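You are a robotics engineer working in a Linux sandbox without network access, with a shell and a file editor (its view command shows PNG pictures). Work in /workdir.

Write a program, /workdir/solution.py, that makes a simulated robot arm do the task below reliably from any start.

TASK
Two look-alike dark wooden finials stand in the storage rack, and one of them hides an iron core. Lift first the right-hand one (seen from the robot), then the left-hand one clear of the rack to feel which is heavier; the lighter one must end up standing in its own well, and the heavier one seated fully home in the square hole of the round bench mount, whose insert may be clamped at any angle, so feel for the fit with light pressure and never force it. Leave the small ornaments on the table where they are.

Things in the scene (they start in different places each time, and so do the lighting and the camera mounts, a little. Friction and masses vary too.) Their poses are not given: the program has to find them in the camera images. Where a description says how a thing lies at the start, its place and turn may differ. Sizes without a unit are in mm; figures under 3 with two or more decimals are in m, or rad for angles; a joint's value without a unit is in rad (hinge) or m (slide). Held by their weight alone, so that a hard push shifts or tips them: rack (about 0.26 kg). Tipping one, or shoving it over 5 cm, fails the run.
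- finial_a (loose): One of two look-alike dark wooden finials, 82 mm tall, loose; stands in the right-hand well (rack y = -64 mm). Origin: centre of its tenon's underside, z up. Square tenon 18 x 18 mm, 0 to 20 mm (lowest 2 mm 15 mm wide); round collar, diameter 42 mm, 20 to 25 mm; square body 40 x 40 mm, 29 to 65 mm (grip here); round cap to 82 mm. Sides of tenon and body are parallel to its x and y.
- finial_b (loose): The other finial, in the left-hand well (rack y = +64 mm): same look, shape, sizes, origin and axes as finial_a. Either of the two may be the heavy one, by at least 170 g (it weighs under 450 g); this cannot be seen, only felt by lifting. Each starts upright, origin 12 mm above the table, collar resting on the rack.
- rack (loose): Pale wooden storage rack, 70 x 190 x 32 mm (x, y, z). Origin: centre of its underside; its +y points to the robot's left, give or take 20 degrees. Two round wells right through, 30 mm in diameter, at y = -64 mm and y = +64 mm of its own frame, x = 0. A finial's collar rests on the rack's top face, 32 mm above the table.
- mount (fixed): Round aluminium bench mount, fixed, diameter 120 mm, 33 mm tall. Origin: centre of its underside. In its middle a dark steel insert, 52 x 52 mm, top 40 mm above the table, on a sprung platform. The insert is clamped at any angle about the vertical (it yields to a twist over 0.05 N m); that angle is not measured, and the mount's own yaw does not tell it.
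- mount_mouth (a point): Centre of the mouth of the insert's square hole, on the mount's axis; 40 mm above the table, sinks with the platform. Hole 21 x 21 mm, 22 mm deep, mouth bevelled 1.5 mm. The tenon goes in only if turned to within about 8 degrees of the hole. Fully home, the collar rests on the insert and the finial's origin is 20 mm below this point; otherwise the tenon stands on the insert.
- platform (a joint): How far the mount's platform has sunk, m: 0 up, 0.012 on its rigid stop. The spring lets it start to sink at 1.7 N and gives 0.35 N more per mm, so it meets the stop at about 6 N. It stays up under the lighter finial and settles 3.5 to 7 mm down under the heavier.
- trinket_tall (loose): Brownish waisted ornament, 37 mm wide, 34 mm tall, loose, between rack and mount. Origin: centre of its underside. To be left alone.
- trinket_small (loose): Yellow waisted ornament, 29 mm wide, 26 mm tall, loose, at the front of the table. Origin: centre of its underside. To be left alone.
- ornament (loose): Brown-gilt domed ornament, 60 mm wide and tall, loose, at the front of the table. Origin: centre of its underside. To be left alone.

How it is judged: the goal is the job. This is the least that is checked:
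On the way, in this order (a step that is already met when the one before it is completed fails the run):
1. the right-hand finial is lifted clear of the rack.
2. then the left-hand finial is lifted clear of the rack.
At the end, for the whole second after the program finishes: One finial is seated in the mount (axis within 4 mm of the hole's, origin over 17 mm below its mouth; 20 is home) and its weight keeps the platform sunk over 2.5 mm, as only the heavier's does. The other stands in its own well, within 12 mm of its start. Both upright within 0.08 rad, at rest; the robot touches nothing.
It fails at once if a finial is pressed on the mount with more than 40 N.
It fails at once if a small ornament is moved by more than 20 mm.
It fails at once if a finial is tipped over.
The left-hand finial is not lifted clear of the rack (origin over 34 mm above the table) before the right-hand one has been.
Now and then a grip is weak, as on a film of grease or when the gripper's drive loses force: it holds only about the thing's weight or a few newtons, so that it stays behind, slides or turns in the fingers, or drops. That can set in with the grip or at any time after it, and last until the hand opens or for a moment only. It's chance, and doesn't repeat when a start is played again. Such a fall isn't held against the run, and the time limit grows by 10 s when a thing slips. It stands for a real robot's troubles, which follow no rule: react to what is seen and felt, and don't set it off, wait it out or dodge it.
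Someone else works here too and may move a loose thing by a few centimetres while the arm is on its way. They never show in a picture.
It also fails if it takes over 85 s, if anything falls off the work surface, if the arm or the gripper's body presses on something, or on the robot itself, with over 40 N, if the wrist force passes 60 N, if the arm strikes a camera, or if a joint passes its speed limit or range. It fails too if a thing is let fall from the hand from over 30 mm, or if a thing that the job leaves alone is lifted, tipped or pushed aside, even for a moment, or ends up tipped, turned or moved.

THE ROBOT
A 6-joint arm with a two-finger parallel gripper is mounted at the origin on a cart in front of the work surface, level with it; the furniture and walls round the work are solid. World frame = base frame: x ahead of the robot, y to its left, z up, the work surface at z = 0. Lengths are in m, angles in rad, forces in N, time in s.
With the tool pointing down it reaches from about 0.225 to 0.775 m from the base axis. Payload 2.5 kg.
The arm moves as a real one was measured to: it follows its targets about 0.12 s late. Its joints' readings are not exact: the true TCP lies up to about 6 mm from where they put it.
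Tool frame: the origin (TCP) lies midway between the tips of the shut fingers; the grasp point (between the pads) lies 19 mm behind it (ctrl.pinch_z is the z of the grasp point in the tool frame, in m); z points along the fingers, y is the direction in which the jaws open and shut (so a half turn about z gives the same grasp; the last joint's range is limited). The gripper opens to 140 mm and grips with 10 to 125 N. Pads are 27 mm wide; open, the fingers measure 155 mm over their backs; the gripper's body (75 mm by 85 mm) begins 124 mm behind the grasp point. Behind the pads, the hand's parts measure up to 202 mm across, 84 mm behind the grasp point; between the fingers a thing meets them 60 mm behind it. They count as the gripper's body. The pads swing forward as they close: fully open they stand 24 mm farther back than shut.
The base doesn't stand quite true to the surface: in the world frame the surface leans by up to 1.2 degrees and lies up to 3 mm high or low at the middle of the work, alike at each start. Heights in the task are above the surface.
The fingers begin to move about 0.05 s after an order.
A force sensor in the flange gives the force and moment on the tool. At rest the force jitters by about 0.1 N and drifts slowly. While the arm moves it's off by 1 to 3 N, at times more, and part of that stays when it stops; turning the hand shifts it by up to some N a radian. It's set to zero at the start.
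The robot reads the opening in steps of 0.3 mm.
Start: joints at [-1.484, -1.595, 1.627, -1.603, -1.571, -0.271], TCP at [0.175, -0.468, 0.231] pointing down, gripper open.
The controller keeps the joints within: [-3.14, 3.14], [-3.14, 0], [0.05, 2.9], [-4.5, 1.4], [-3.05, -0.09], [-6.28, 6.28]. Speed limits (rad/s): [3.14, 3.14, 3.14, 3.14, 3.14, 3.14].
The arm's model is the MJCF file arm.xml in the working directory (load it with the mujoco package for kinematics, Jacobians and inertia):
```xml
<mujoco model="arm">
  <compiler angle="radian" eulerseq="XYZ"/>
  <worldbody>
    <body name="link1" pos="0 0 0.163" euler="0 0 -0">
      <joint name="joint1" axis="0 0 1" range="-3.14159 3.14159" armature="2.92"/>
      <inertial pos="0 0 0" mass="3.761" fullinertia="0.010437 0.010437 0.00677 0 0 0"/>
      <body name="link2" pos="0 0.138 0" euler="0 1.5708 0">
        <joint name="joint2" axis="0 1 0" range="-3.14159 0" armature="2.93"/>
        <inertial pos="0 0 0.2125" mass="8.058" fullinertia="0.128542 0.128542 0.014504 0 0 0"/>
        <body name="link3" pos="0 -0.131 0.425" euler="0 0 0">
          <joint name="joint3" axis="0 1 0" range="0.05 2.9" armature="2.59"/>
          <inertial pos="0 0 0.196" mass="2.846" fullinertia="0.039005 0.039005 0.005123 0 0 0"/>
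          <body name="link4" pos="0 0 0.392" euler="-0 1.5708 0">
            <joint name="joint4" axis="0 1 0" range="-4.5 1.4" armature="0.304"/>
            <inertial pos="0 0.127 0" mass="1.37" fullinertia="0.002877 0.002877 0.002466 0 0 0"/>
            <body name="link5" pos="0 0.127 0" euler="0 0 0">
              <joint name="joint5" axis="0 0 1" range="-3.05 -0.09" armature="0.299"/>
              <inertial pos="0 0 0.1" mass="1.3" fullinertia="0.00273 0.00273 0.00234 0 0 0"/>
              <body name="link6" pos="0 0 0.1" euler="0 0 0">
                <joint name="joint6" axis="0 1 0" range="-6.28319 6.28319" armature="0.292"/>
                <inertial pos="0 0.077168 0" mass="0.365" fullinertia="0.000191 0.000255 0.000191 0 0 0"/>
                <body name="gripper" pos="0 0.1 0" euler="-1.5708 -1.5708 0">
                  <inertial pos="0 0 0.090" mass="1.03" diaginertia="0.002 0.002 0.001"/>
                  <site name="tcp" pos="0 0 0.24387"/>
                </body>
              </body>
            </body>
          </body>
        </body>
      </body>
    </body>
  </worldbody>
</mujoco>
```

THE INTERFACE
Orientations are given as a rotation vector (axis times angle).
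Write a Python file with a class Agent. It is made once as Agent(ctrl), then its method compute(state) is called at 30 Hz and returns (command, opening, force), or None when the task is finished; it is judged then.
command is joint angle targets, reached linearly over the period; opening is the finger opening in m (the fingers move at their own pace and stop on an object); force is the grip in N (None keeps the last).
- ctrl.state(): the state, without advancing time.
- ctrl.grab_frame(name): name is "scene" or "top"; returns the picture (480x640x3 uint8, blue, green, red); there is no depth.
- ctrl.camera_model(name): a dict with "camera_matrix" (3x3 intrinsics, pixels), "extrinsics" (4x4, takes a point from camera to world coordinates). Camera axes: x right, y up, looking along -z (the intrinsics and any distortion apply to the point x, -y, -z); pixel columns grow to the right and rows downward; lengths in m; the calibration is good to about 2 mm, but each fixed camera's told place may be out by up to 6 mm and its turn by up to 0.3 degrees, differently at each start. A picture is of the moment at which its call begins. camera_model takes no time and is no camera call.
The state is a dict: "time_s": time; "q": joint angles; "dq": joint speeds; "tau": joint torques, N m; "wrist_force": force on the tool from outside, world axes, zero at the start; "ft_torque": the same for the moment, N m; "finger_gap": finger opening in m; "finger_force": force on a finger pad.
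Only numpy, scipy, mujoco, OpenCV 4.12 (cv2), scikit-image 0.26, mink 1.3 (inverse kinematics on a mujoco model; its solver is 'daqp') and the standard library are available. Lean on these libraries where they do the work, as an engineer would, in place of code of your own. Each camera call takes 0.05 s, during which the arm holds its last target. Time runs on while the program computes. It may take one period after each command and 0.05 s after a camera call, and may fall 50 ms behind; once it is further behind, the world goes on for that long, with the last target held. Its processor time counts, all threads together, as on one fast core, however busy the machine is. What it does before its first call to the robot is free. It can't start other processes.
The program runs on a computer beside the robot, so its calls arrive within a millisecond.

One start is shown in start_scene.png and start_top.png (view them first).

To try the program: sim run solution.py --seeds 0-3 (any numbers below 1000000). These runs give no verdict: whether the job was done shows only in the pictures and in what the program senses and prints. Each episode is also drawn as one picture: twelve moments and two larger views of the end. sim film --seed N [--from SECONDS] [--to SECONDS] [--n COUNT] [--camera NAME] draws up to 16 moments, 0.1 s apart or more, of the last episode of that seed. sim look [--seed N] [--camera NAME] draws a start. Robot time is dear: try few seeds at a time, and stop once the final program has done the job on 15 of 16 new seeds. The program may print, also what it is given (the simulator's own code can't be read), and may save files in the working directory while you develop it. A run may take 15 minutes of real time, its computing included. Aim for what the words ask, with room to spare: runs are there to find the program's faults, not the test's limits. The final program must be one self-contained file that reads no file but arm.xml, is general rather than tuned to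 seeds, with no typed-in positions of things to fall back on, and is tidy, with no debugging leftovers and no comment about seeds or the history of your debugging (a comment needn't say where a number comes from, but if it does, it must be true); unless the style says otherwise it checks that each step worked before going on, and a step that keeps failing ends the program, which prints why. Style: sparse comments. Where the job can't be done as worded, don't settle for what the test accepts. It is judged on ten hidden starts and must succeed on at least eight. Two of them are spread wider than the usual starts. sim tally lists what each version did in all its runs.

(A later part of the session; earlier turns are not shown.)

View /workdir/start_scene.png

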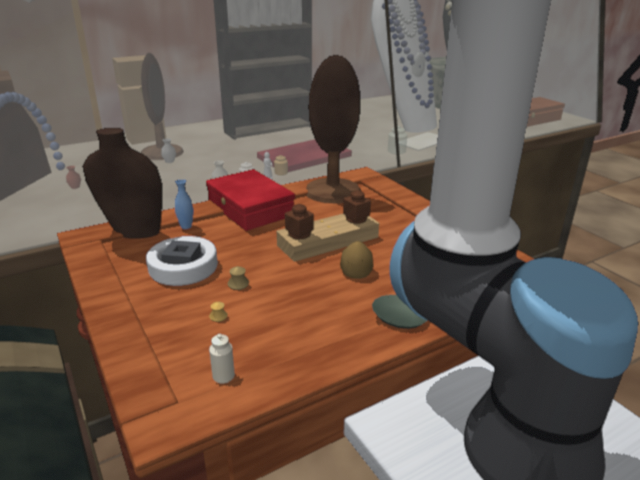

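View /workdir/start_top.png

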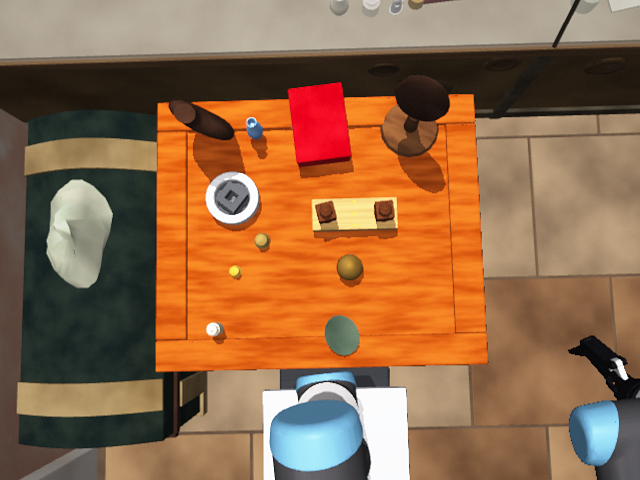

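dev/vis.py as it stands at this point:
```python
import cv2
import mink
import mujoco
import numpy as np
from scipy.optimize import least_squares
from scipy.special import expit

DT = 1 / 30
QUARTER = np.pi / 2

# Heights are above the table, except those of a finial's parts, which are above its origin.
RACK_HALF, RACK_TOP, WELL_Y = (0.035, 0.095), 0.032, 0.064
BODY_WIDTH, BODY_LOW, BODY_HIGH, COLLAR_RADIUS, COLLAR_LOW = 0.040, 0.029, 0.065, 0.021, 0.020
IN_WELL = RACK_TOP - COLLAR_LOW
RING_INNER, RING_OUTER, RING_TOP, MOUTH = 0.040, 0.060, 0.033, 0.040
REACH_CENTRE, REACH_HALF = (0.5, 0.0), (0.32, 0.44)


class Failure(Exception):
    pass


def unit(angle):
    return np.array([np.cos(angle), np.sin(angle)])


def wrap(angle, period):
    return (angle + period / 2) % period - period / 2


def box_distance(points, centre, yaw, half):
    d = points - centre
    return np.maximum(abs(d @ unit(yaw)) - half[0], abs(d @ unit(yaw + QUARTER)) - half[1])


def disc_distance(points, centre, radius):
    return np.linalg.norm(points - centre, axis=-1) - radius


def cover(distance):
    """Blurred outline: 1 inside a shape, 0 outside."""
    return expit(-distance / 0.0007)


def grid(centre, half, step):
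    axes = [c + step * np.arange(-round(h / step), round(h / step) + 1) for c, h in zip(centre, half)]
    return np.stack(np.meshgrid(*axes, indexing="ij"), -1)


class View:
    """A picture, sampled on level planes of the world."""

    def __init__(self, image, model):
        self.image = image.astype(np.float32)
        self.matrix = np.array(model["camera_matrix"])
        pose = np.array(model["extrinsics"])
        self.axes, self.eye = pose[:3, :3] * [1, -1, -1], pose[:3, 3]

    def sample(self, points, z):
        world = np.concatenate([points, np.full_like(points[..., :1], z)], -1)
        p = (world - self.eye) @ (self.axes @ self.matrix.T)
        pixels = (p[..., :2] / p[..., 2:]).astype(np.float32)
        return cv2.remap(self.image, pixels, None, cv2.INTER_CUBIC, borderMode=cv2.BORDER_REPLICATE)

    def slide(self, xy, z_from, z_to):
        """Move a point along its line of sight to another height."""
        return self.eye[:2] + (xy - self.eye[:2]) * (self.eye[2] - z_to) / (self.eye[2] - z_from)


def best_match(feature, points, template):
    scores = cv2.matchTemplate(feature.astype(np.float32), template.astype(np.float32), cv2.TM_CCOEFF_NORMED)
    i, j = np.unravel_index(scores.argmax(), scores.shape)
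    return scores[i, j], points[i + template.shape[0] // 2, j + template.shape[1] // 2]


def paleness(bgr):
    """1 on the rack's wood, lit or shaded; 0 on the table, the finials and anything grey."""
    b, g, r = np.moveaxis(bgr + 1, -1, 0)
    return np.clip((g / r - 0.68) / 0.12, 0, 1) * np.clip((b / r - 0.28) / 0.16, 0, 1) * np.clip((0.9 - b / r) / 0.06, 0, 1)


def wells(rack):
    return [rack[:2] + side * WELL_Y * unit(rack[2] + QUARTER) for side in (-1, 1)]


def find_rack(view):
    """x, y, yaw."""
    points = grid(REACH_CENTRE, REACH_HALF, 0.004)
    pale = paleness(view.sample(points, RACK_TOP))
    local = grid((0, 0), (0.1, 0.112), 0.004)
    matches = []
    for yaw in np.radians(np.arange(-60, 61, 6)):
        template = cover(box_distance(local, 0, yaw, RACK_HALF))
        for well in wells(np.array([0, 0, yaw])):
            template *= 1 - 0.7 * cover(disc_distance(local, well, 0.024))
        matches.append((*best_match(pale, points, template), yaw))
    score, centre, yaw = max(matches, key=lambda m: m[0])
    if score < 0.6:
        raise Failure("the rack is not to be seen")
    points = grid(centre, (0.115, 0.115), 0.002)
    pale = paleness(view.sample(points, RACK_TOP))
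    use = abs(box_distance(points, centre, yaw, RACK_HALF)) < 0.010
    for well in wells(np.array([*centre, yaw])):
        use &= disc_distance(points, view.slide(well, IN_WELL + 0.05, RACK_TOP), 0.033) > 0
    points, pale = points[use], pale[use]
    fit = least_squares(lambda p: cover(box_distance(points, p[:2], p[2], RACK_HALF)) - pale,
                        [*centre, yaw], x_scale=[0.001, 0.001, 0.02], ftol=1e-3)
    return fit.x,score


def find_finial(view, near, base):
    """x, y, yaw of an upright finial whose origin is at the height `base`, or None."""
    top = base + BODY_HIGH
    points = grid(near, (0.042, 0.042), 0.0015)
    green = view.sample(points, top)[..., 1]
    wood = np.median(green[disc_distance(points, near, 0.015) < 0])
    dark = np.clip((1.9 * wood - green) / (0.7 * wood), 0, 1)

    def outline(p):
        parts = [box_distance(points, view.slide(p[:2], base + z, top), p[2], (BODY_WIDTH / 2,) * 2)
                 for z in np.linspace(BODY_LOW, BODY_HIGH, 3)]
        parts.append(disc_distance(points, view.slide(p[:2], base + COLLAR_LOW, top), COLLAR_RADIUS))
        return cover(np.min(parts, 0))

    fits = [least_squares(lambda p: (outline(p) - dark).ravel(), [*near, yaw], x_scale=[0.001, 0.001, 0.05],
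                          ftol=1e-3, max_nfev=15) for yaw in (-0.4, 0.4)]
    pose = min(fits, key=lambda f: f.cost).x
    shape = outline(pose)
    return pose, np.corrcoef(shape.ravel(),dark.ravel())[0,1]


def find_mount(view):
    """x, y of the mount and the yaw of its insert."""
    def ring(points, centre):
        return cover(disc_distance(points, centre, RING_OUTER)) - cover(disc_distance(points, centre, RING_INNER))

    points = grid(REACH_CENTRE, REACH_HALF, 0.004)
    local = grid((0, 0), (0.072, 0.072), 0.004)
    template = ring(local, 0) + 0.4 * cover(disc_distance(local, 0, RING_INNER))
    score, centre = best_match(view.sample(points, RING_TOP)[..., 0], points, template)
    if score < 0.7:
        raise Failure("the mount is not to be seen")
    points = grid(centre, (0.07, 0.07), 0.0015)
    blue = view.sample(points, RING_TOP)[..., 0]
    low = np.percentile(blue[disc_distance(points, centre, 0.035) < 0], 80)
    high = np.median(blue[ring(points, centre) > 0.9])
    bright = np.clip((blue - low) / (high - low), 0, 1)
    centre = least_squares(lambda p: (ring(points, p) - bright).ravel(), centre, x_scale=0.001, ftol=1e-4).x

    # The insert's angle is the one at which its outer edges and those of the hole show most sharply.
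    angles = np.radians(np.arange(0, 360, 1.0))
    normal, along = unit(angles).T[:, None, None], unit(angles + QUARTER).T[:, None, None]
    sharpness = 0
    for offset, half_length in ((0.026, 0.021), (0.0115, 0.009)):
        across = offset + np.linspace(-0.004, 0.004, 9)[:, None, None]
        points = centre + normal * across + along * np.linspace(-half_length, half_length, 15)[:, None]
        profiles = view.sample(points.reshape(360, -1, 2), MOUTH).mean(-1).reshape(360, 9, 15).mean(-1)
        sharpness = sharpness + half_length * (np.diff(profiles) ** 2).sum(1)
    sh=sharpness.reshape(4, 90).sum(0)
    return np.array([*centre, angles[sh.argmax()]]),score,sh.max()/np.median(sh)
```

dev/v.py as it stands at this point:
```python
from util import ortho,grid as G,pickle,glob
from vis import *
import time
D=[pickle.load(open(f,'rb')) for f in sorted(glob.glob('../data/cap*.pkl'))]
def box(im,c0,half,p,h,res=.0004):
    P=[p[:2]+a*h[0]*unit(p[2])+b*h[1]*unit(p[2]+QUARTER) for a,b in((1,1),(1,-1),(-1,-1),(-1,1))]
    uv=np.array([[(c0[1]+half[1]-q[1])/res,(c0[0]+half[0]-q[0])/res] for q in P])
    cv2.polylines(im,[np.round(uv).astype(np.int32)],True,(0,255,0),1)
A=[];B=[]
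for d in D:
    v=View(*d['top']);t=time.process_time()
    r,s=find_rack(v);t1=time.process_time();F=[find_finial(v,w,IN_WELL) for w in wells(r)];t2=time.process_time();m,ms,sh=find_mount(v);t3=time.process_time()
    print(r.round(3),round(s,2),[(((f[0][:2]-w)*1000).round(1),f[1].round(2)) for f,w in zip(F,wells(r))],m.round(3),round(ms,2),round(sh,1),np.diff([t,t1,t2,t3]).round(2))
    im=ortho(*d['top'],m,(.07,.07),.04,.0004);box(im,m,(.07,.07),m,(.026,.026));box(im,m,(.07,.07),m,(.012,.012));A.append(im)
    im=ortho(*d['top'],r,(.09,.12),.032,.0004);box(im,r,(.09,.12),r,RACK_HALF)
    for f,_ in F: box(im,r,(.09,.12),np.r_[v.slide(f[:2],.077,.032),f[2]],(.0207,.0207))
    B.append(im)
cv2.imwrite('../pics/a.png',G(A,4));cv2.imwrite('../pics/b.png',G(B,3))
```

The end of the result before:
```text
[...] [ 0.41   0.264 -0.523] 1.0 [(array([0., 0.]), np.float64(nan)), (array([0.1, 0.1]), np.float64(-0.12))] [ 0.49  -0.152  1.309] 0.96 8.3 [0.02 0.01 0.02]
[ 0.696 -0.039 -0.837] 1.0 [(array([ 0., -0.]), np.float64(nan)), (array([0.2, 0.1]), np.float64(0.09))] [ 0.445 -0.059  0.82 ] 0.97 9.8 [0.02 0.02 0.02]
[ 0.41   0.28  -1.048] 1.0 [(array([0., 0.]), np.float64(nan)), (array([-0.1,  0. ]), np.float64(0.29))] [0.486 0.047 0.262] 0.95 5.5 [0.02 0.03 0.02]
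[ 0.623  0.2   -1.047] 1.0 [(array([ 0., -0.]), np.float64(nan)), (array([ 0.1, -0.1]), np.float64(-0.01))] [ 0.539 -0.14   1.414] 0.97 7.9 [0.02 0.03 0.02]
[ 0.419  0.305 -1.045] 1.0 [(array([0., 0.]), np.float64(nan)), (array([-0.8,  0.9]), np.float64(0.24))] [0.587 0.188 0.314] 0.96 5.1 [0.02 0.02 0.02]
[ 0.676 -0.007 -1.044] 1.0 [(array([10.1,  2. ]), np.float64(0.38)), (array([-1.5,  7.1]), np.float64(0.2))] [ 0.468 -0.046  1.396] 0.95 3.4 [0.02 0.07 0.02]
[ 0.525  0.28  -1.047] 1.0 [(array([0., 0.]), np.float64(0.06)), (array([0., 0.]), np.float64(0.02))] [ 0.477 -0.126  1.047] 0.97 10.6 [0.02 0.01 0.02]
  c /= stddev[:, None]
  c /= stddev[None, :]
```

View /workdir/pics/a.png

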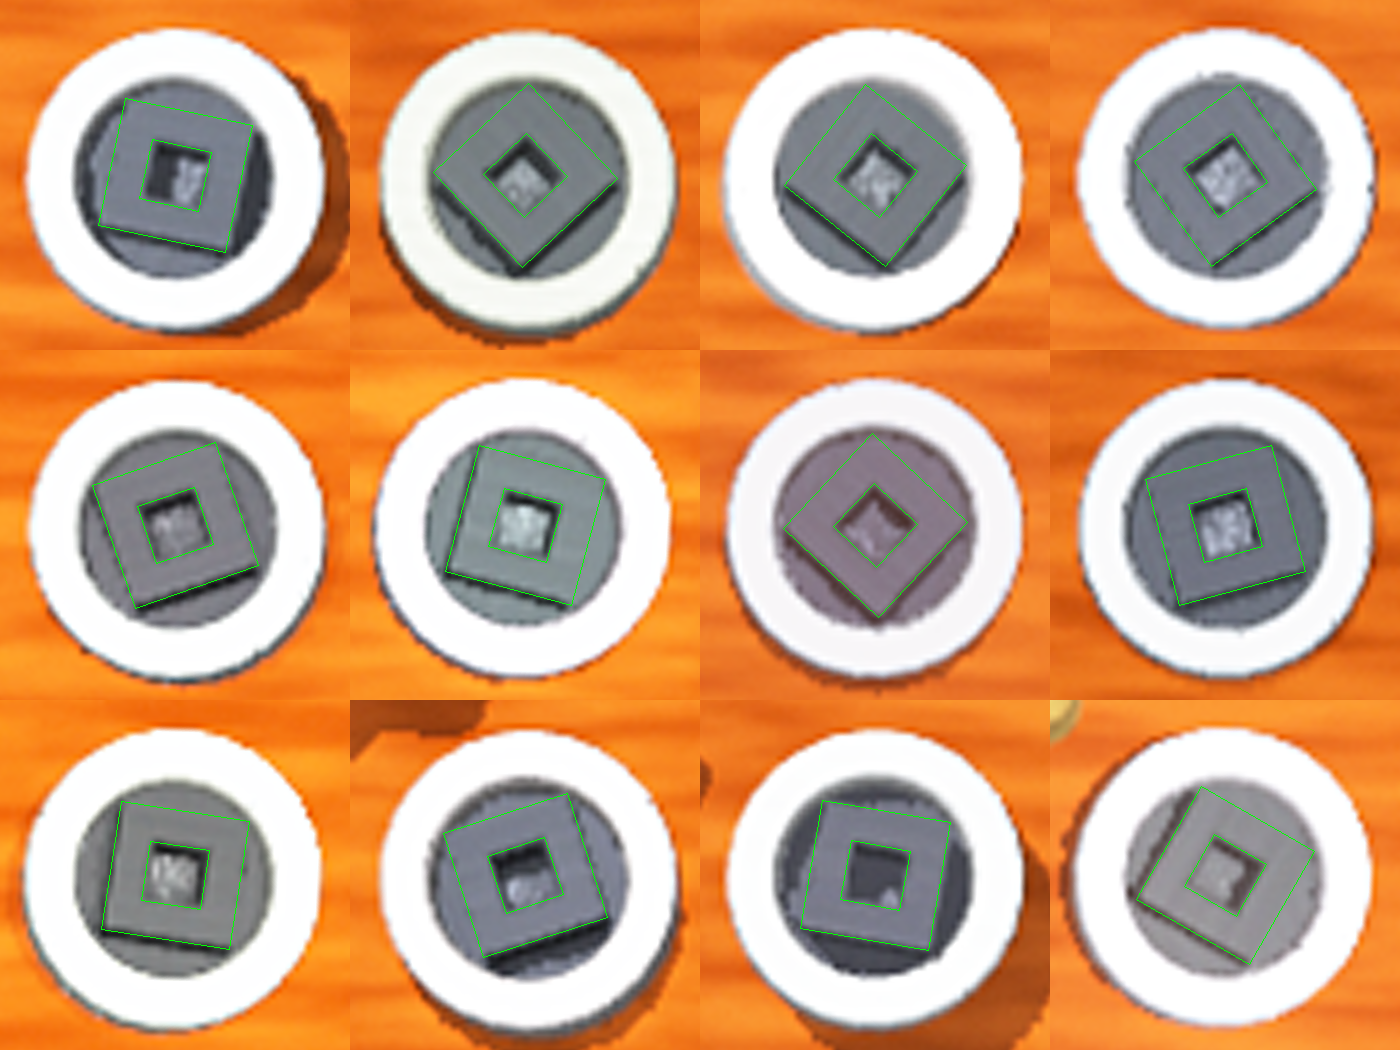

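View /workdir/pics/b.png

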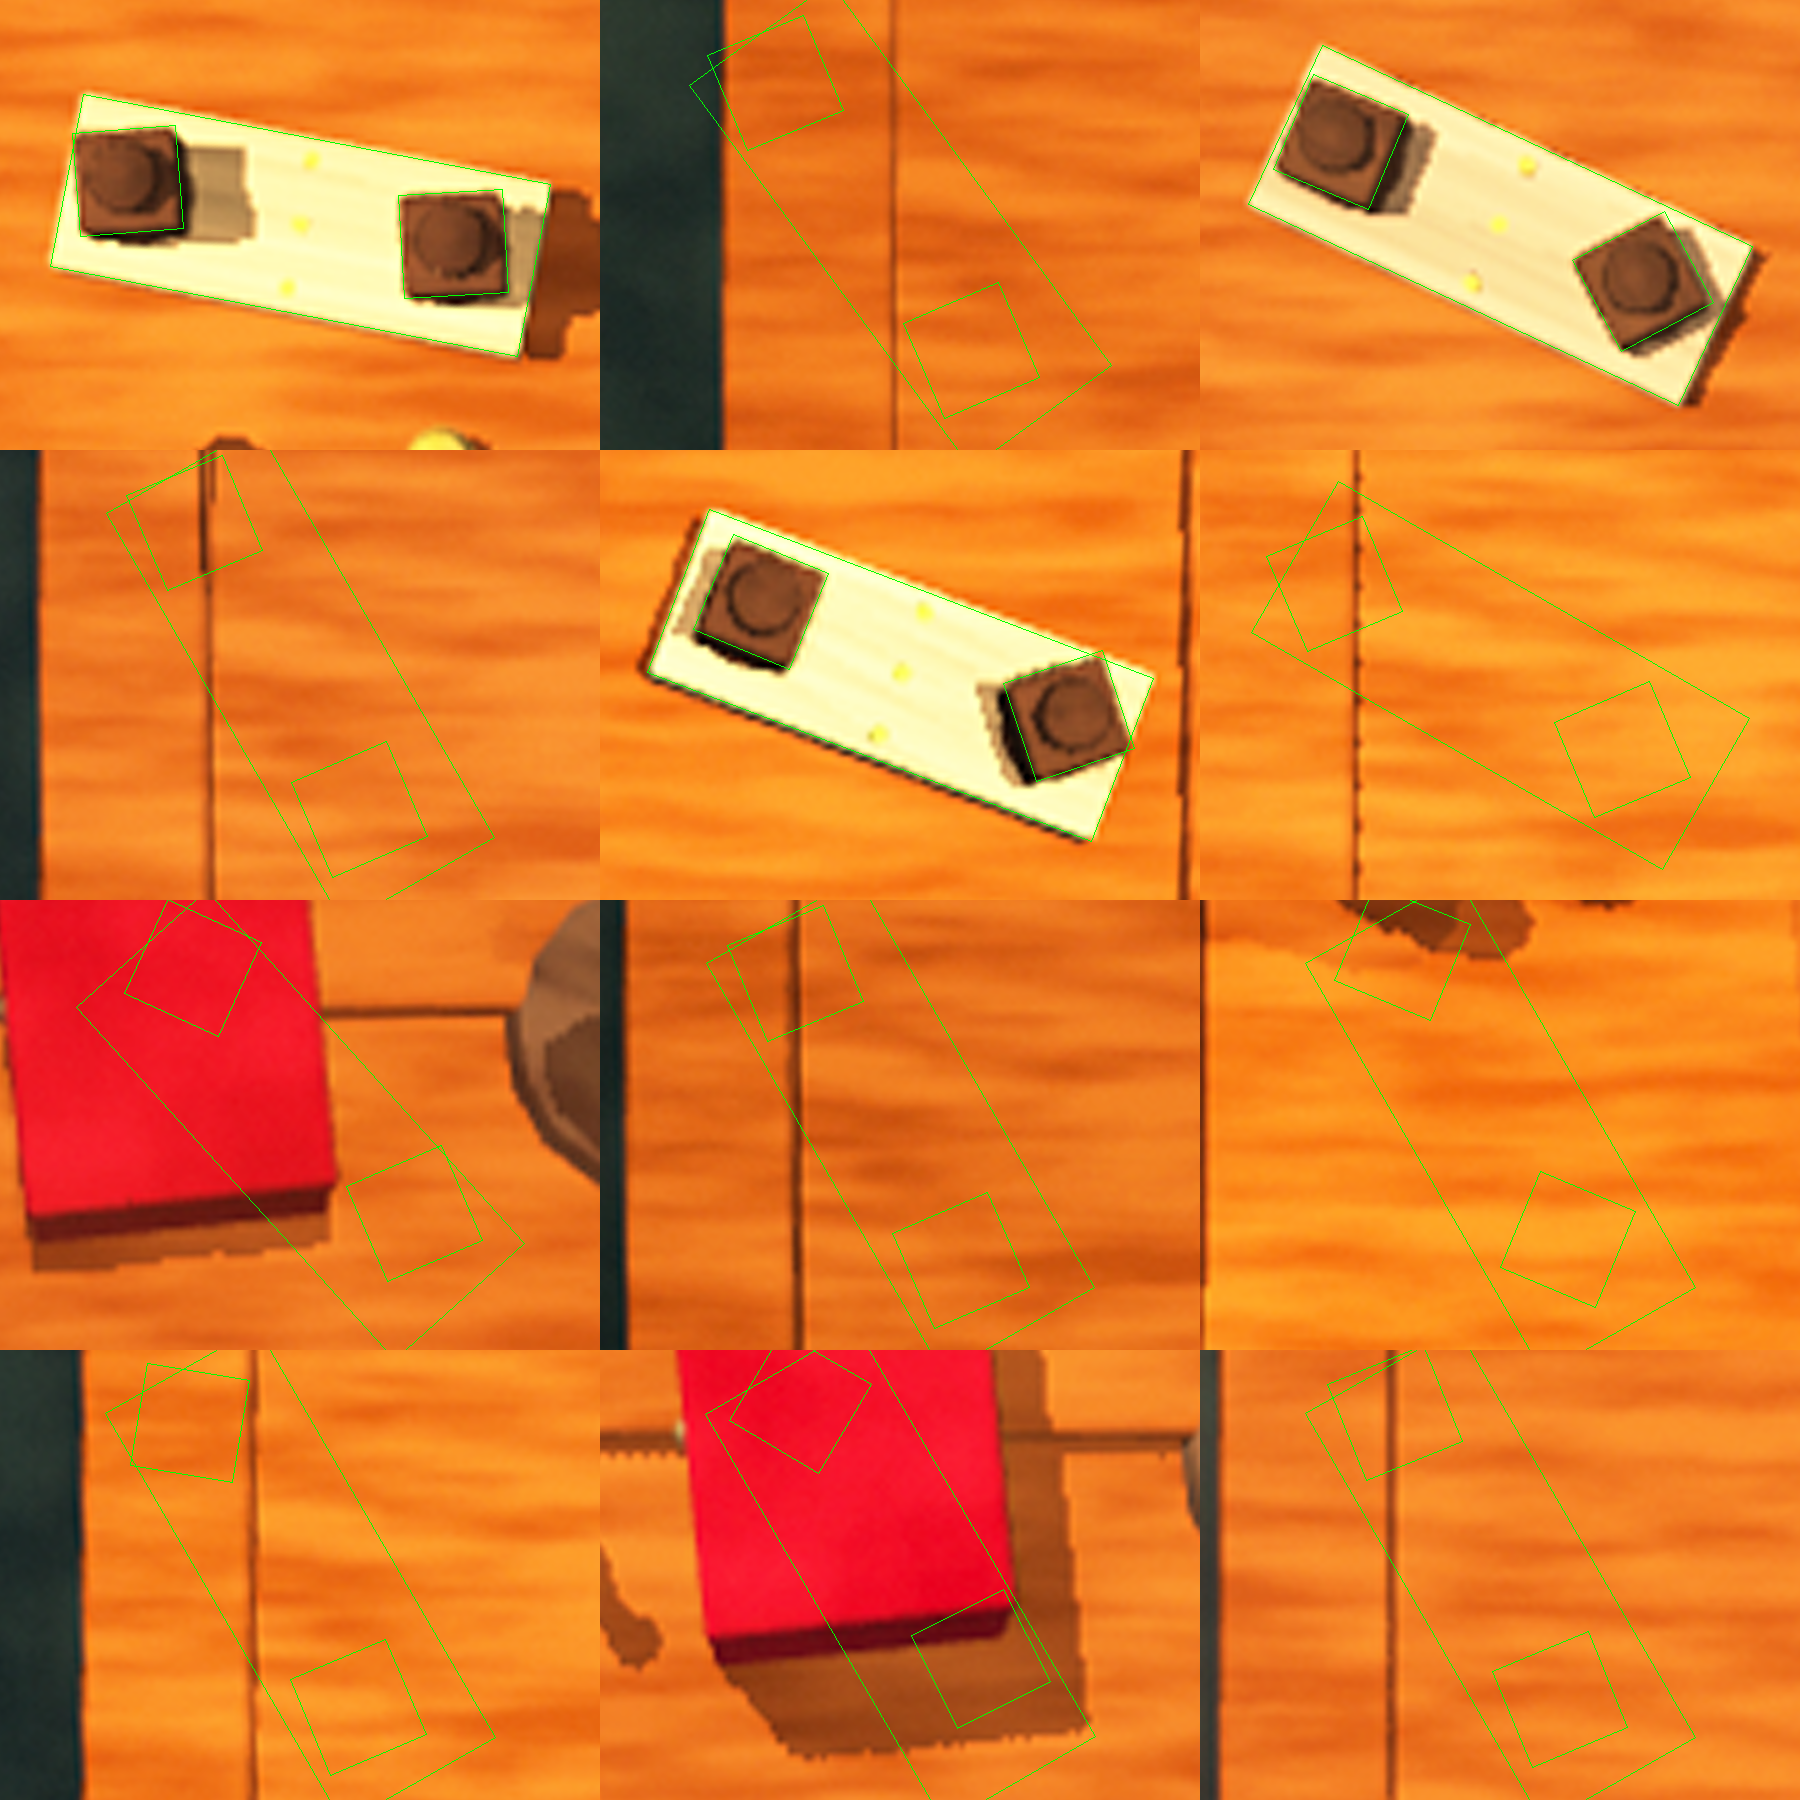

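```bash
cd /workdir/dev; python - <<'E'
s=open('vis.py').read()
s=s.replace('''    scores = cv2.matchTemplate(feature.astype(np.float32), template.astype(np.float32), cv2.TM_CCOEFF_NORMED)
''','''    """Score and place of the best correlation. A faint chequer keeps it defined on blank areas."""
    chequer = 0.02 * (np.indices(feature.shape).sum(0) % 2)
    scores = cv2.matchTemplate(np.float32(feature + chequer), np.float32(template), cv2.TM_CCOEFF_NORMED)
''')
s=s.replace('''    green = view.sample(points, top)[..., 1]
    wood = np.median(green[disc_distance(points, near, 0.015) < 0])
    dark = np.clip((1.9 * wood - green) / (0.7 * wood), 0, 1)
''','''    dark = darkness(view.sample(points, top))
''')
s=s.replace('''def wells(''','''def darkness(bgr):
    """1 on a finial's wood; 0 on the table and the rack, lit or shaded, and on anything grey."""
    b, g, r = np.moveaxis(bgr + 8, -1, 0)
    return ramp(r, 230, 180) * ramp(g / r, 0.82, 0.70) * ramp(b / r, 0.20, 0.28) * ramp(g / r, 0.3, 0.4)


def wells(''')
s=s.replace('''def cover(''','''def ramp(value, zero, one):
    return np.clip((value - zero) / (one - zero), 0, 1)


def cover(''')
s=s.replace("np.clip((g / r - 0.68) / 0.12, 0, 1) * np.clip((b / r - 0.28) / 0.16, 0, 1) * np.clip((0.9 - b / r) / 0.06, 0, 1)","ramp(g / r, 0.68, 0.80) * ramp(b / r, 0.28, 0.44) * ramp(b / r, 0.90, 0.84)")
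open('vis.py','w').write(s)
s=open('v.py').read()
s=s.replace("    B.append(im)","    B.append(im);raw=ortho(*d['top'],r,(.09,.12),.032,.0008).astype(float);C.append(np.dstack([paleness(raw),darkness(raw),darkness(raw)])*255)\n    print('   ',[v.sample(np.array([[p]]),z)[0,0].round() for p,z in ((F[0][0][:2],.09),(r[:2]+.02*unit(r[2]+QUARTER),.032),(r[:2]-.07*unit(r[2]),0))])").replace("A=[];","A=[];C=[];").replace("G(A,4)","G(C,4)")
open('v.py','w').write(s)
E
OMP_NUM_THREADS=1 python v.py
```

View /workdir/pics/a.png

View /workdir/pics/b.png

```text
[ 0.466  0.147 -0.191] 0.9 [(array([-0.4, -1. ]), np.float64(0.92)), (array([-0.2, -0.9]), np.float64(0.94))] [ 0.545 -0.059  1.361] 0.96 6.2 [0.02 0.07 0.02]
    [array([ 39.,  70., 128.], dtype=float32), array([ 82., 141., 192.], dtype=float32), array([ 37., 141., 250.], dtype=float32)]
[ 0.567 -0.123  0.202] 0.89 [(array([-0.4,  1.2]), np.float64(0.94)), (array([-0.4,  0.4]), np.float64(0.89))] [0.583 0.176 0.75 ] 0.96 8.3 [0.02 0.06 0.02]
    [array([ 33.,  61., 112.], dtype=float32), array([139., 233., 253.], dtype=float32), array([ 16.,  93., 222.], dtype=float32)]
[ 0.487  0.158 -0.436] 0.9 [(array([-0.4, -1.5]), np.float64(0.92)), (array([-0.7, -1. ]), np.float64(0.95))] [ 0.558 -0.171  0.89 ] 0.96 11.4 [0.02 0.04 0.02]
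    [array([ 43.,  78., 136.], dtype=float32), array([164., 233., 253.], dtype=float32), array([ 49., 157., 252.], dtype=float32)]
[ 0.506 -0.113  0.42 ] 0.87 [(array([ 0.2, -0.5]), np.float64(0.94)), (array([ 0.5, -0.4]), np.float64(0.94))] [0.498 0.086 0.628] 0.94 8.0 [0.02 0.06 0.02]
    [array([ 51.,  86., 153.], dtype=float32), array([189., 248., 255.], dtype=float32), array([ 42., 135., 245.], dtype=float32)]
[ 0.464 -0.152 -0.364] 0.88 [(array([1.4, 0.7]), np.float64(0.94)), (array([ 0.1, -0.4]), np.float64(0.92))] [0.578 0.149 0.332] 0.96 9.3 [0.02 0.04 0.02]
    [array([ 37.,  72., 136.], dtype=float32), array([203., 253., 254.], dtype=float32), array([ 35., 147., 253.], dtype=float32)]
[ 0.532  0.084 -0.266] 0.88 [(array([ 0. , -0.4]), np.float64(0.93)), (array([-0.3, -0.8]), np.float64(0.94))] [ 0.49  -0.152  1.309] 0.96 8.3 [0.02 0.04 0.02]
    [array([ 51.,  92., 169.], dtype=float32), array([181., 247., 254.], dtype=float32), array([ 38., 152., 253.], dtype=float32)]
[ 0.574  0.126 -0.538] 0.9 [(array([-0.1,  0.5]), np.float64(0.9)), (array([-0.5,  0.9]), np.float64(0.96))] [ 0.445 -0.059  0.82 ] 0.97 9.8 [0.02 0.05 0.02]
    [array([ 42.,  81., 147.], dtype=float32), array([155., 227., 249.], dtype=float32), array([ 26., 100., 224.], dtype=float32)]
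[ 0.436 -0.145 -0.029] 0.89 [(array([-0.1,  0.8]), np.float64(0.95)), (array([0.1, 0.2]), np.float64(0.91))] [0.486 0.047 0.262] 0.95 5.5 [0.02 0.04 0.02]
    [array([ 37.,  70., 131.], dtype=float32), array([141., 225., 251.], dtype=float32), array([ 30., 121., 237.], dtype=float32)]
[0.476 0.114 0.06 ] 0.88 [(array([ 0.6, -0.5]), np.float64(0.89)), (array([ 0.4, -0.6]), np.float64(0.9))] [ 0.539 -0.14   1.414] 0.97 7.9 [0.02 0.04 0.02]
    [array([ 43.,  84., 170.], dtype=float32), array([189., 252., 254.], dtype=float32), array([ 14., 109., 244.], dtype=float32)]
[ 0.451 -0.057 -0.029] 0.86 [(array([-1. ,  0.8]), np.float64(0.94)), (array([-0.7, -0.2]), np.float64(0.94))] [0.587 0.188 0.314] 0.96 5.1 [0.02 0.04 0.02]
    [array([ 41.,  78., 149.], dtype=float32), array([174., 245., 255.], dtype=float32), array([ 33., 139., 249.], dtype=float32)]
[ 0.47   0.148 -0.627] 0.84 [(array([-0.3, -0.5]), np.float64(0.91)), (array([-0.8, -0.2]), np.float64(0.96))] [ 0.468 -0.046  1.396] 0.95 3.4 [0.02 0.05 0.02]
    [array([ 45.,  81., 145.], dtype=float32), array([100., 159., 209.], dtype=float32), array([ 45., 147., 250.], dtype=float32)]
[ 0.461  0.053 -0.586] 0.84 [(array([0.3, 1.2]), np.float64(0.96)), (array([0.5, 1.3]), np.float64(0.96))] [ 0.477 -0.126  1.047] 0.97 10.6 [0.02 0.05 0.02]
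    [array([ 48.,  82., 153.], dtype=float32), array([161., 239., 254.], dtype=float32), array([ 38., 126., 243.], dtype=float32)]
[ WARN:0@1.733] global loadsave.cpp:1063 imwrite_ Unsupported depth image for selected encoder is fallbacked to CV_8U.
```

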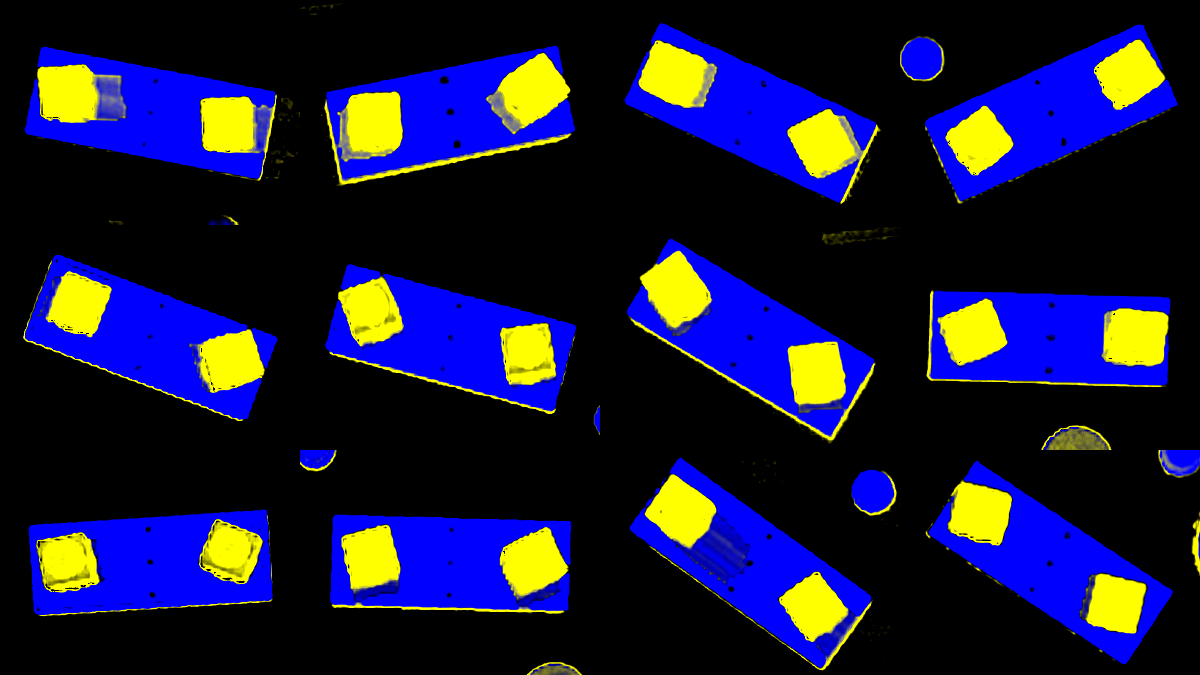

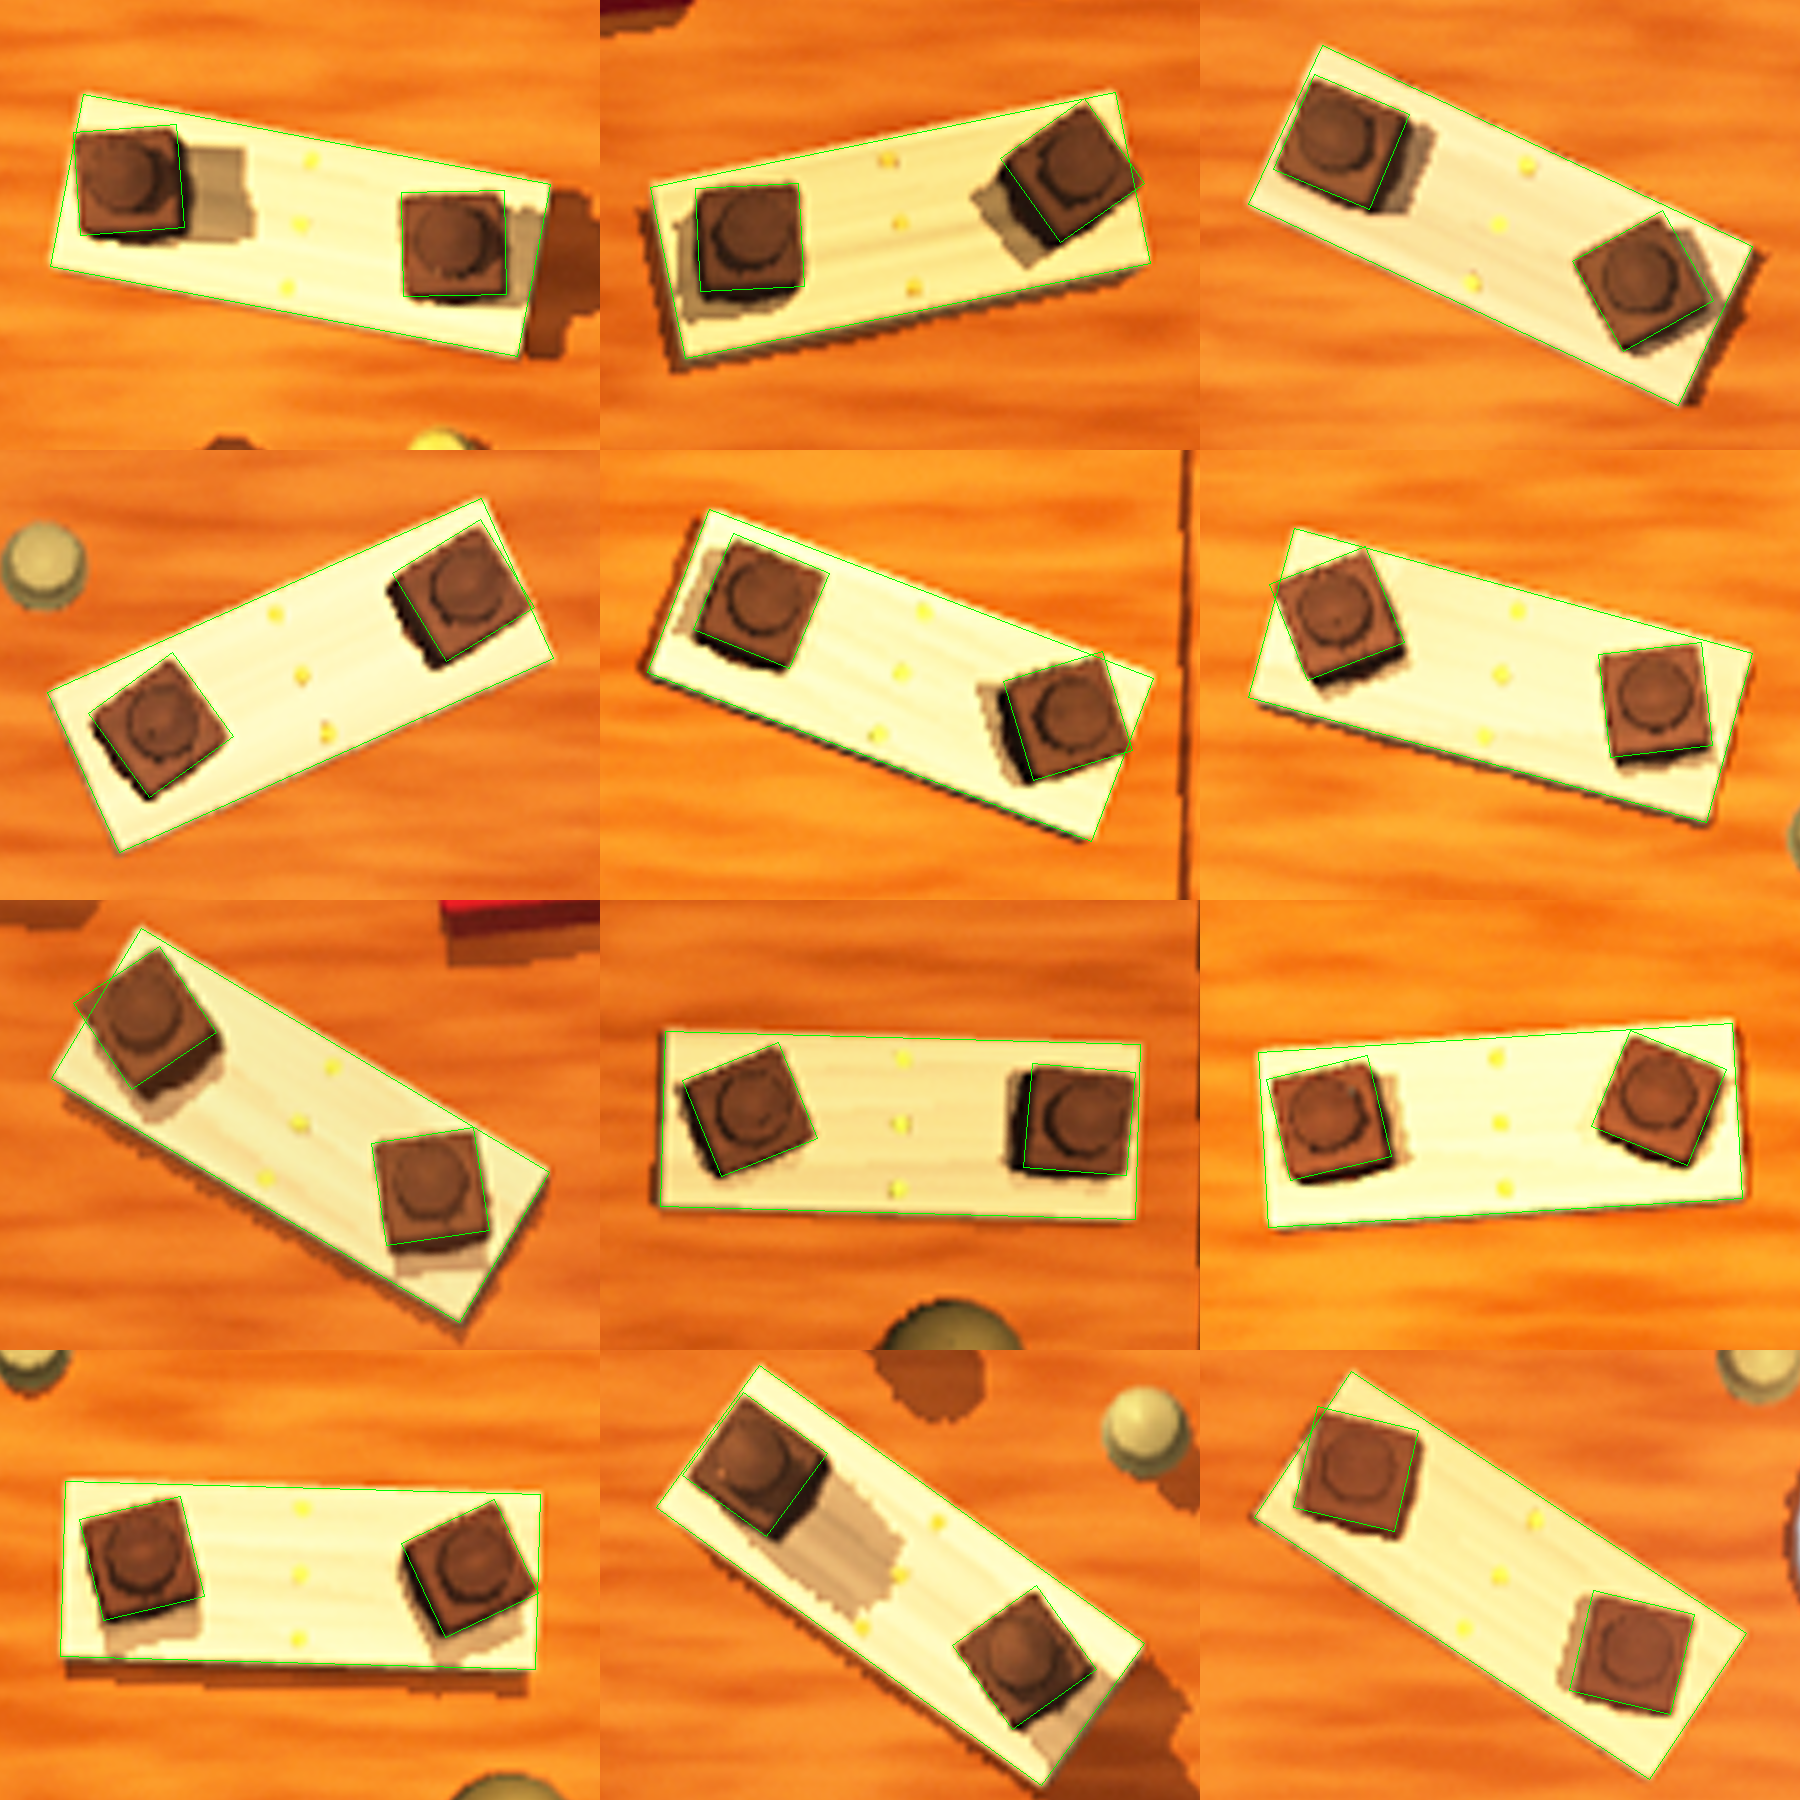

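```bash
cd /workdir/dev; sed -i 's/ramp(r, 230, 180) \* ramp(g \/ r, 0.82, 0.70)/ramp(r, 245, 205) * ramp(g \/ r, 0.76, 0.66)/' vis.py
cat > arm.py <<'E'


class Arm:
    """Moves the downward-pointing hand. A pose is the TCP's x, y, z and the yaw of the jaws' line."""

    def __init__(self, ctrl):
        self.model = mujoco.MjModel.from_xml_path("arm.xml")
        self.ik = mink.Configuration(self.model)
        self.fk = mink.Configuration(self.model)
        self.task = mink.FrameTask("tcp", "site", position_cost=1.0, orientation_cost=0.3)
        self.limits = [mink.ConfigurationLimit(self.model)]
        self.state = ctrl.state()
        self.ik.update(self.state["q"])
        frame = self.ik.get_transform_frame_to_world("tcp", "site").as_matrix()
        self.pose = np.array([*frame[:3, 3], np.arctan2(frame[1, 1], frame[0, 1])])
        self.opening, self.grip = 0.14, 10.

    def actual(self):
        self.fk.update(self.state["q"])
        return self.fk.get_transform_frame_to_world("tcp", "site").translation()

    def step(self, pose=None):
        if pose is not None:
            self.pose = np.array(pose)
            c, s = unit(pose[3])
            turn = mink.SO3.from_matrix(np.array([[-s, c, 0], [c, s, 0], [0, 0, -1.0]]))
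            self.task.set_target(mink.SE3.from_rotation_and_translation(turn, self.pose[:3]))
            for _ in range(2):
                self.ik.integrate_inplace(mink.solve_ik(self.ik, [self.task], DT, "daqp", damping=1e-8, limits=self.limits), DT)
        yield self.ik.q, self.opening, self.grip

    def wait(self, t):
        for _ in range(round(t/DT)): yield from self.step()

    def move(self, goal, speed=0.3, least=0.3):
        start = self.pose.copy(); d = np.array(goal) - start
        n = int(max(np.linalg.norm(d[:3]) / speed, abs(d[3]) / 1.3, least) / DT)
        for u in np.arange(1, n + 1) / n:
            yield from self.step(start + d * u**3 * (10 - 15 * u + 6 * u * u))
E
cat > exp.py <<'E'

import pickle
class Agent:
    def __init__(s, ctrl):
        s.c=ctrl; s.a=Arm(ctrl); s.g=s.run(); s.L=[]; s.tag=''; s.P=[]
    def compute(s, st):
        s.a.state=st
        s.L.append(dict(st,tag=s.tag,pose=s.a.pose.copy(),act=s.a.actual().copy(),op=s.a.opening))
        r=next(s.g,None)
        if r is None: pickle.dump((s.L,s.P),open(f'/workdir/data/exp_{s.id}.pkl','wb'))
        return r
    def snap(s):
        s.P.append({n:(s.c.grab_frame(n), s.c.camera_model(n)) for n in ("top","scene")})
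    def touch(s):
        a=s.a; s.tag='touch'
        yield from a.wait(.4)
        f0=np.mean([l['wrist_force'] for l in s.L[-5:]],0); u=unit(a.pose[3])
        while a.opening>.036:
            a.opening-=.03*DT
            yield from a.step()
            f=(a.state['wrist_force']-f0)[:2]@u
            if abs(f)>.7: break
        g=a.state['finger_gap']; print('touch',f,g,a.opening)
        a.opening=g+.002
        yield from a.wait(.1)
        a.opening=.08
        yield from a.move(a.pose+[*(u*np.sign(f)*max(g-.04,0)/2),0,0])
    def run(s):
        a=s.a; s.snap(); v=View(*s.P[0]['top'])
        r,_=find_rack(v); F=[find_finial(v,w,IN_WELL)[0] for w in wells(r)]; m=find_mount(v)[0]
        s.id=int(r[0]*1e4); print(r,F,m,a.pose)
        off=np.zeros(2)
        for i,f in enumerate(F):
            yaw=a.pose[3]+wrap(f[2]-a.pose[3],QUARTER)
            a.opening=.08; s.tag='go'
            yield from a.move([*(f[:2]+off),.14,yaw],least=1)
            yield from a.wait(.3); s.snap()
            s.tag='down'
            yield from a.move([*(f[:2]+off),.047,yaw],.1)
            yield from s.touch()
            s.tag='turn'
            yield from a.move(a.pose+[0,0,0,QUARTER*(1-2*i)])
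            yield from s.touch()
            off=a.pose[:2]-f[:2]; print('off',off)
            yield from a.wait(.6)
            s.tag='grip'; a.opening=0.; a.grip=40.
            yield from a.wait(1.2)
            for k in range(2):
                s.tag='lift'
                yield from a.move(a.pose+[0,0,.032,0],.05 if k else .02)
                s.tag='weigh'
                yield from a.wait(1); s.snap()
                s.tag='lower'
                yield from a.move(a.pose-[0,0,.031,0],.05 if k else .02)
                yield from a.wait(.6)
            s.tag='open'; a.opening=.08
            yield from a.wait(1); s.tag='up'
            yield from a.move(a.pose+[0,0,.09,0],.15)
        s.tag='mount'
        yield from a.move([*(m[:2]+off),.13,a.pose[3]],least=1)
        yield from a.wait(.4); s.snap()
E
cat vis.py arm.py exp.py > e1.py; cd ..; time sim run dev/e1.py --seeds 0-1
```

```text
seed 0: stopped at 14.19 s: the force at the wrist passed 60 N (14.19 s, 0.07 s of it while the program computed)
  peaks (forces smoothed over 0.04 s; joint_speed as a share of its limit): {'wrist_N': 60.05, 'joint_speed': 0.76}
  printed:
    [ 0.48683861  0.15773078 -0.4358079 ] [array([0.4597653 , 0.09941731, 0.49360146]), array([ 0.51388499,  0.2157517 , -0.40074868])] [ 0.55758906 -0.17125836  0.89011792] [ 0.17510994 -0.46834174  0.23119272 -2.78378865]
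    touch 1.00693591503329 0.045315 0.04399999999999997
    touch 0.3007789397363507 0.03975 0.03599999999999996
    off [-0.00234028 -0.00125912]
seed 1: ran (40.94 s, 0.11 s of it while the program computed)
  peaks (forces smoothed over 0.04 s; joint_speed as a share of its limit): {'wrist_N': 5.33, 'joint_speed': 0.76}
  printed:
    [ 0.56699517 -0.12314846  0.20190635] [array([ 0.58034215, -0.18553289,  0.62162847]), array([ 0.55472922, -0.0610185 ,  0.05248563])] [0.58275001 0.1763778  0.75049158] [ 0.17510994 -0.46834174  0.23119272 -2.78380065]
    touch -1.4584460935286176 0.040279999999999996 0.038999999999999965
    touch 1.3285224192479197 0.0583 0.05699999999999998
    off [ 0.0054424  -0.00735679]
    touch 1.0925012510932555 0.044254999999999996 0.04299999999999997
    touch 1.5329888208771767 0.040279999999999996 0.038999999999999965
    off [ 0.00541421 -0.0094887 ]
seed 0 drawn, picture: /workdir/pics/film_14_0.png
seed 1 drawn, picture: /workdir/pics/film_14_1.png
2 run

real	0m56.810s
user	0m0.028s
sys	0m0.007s
```

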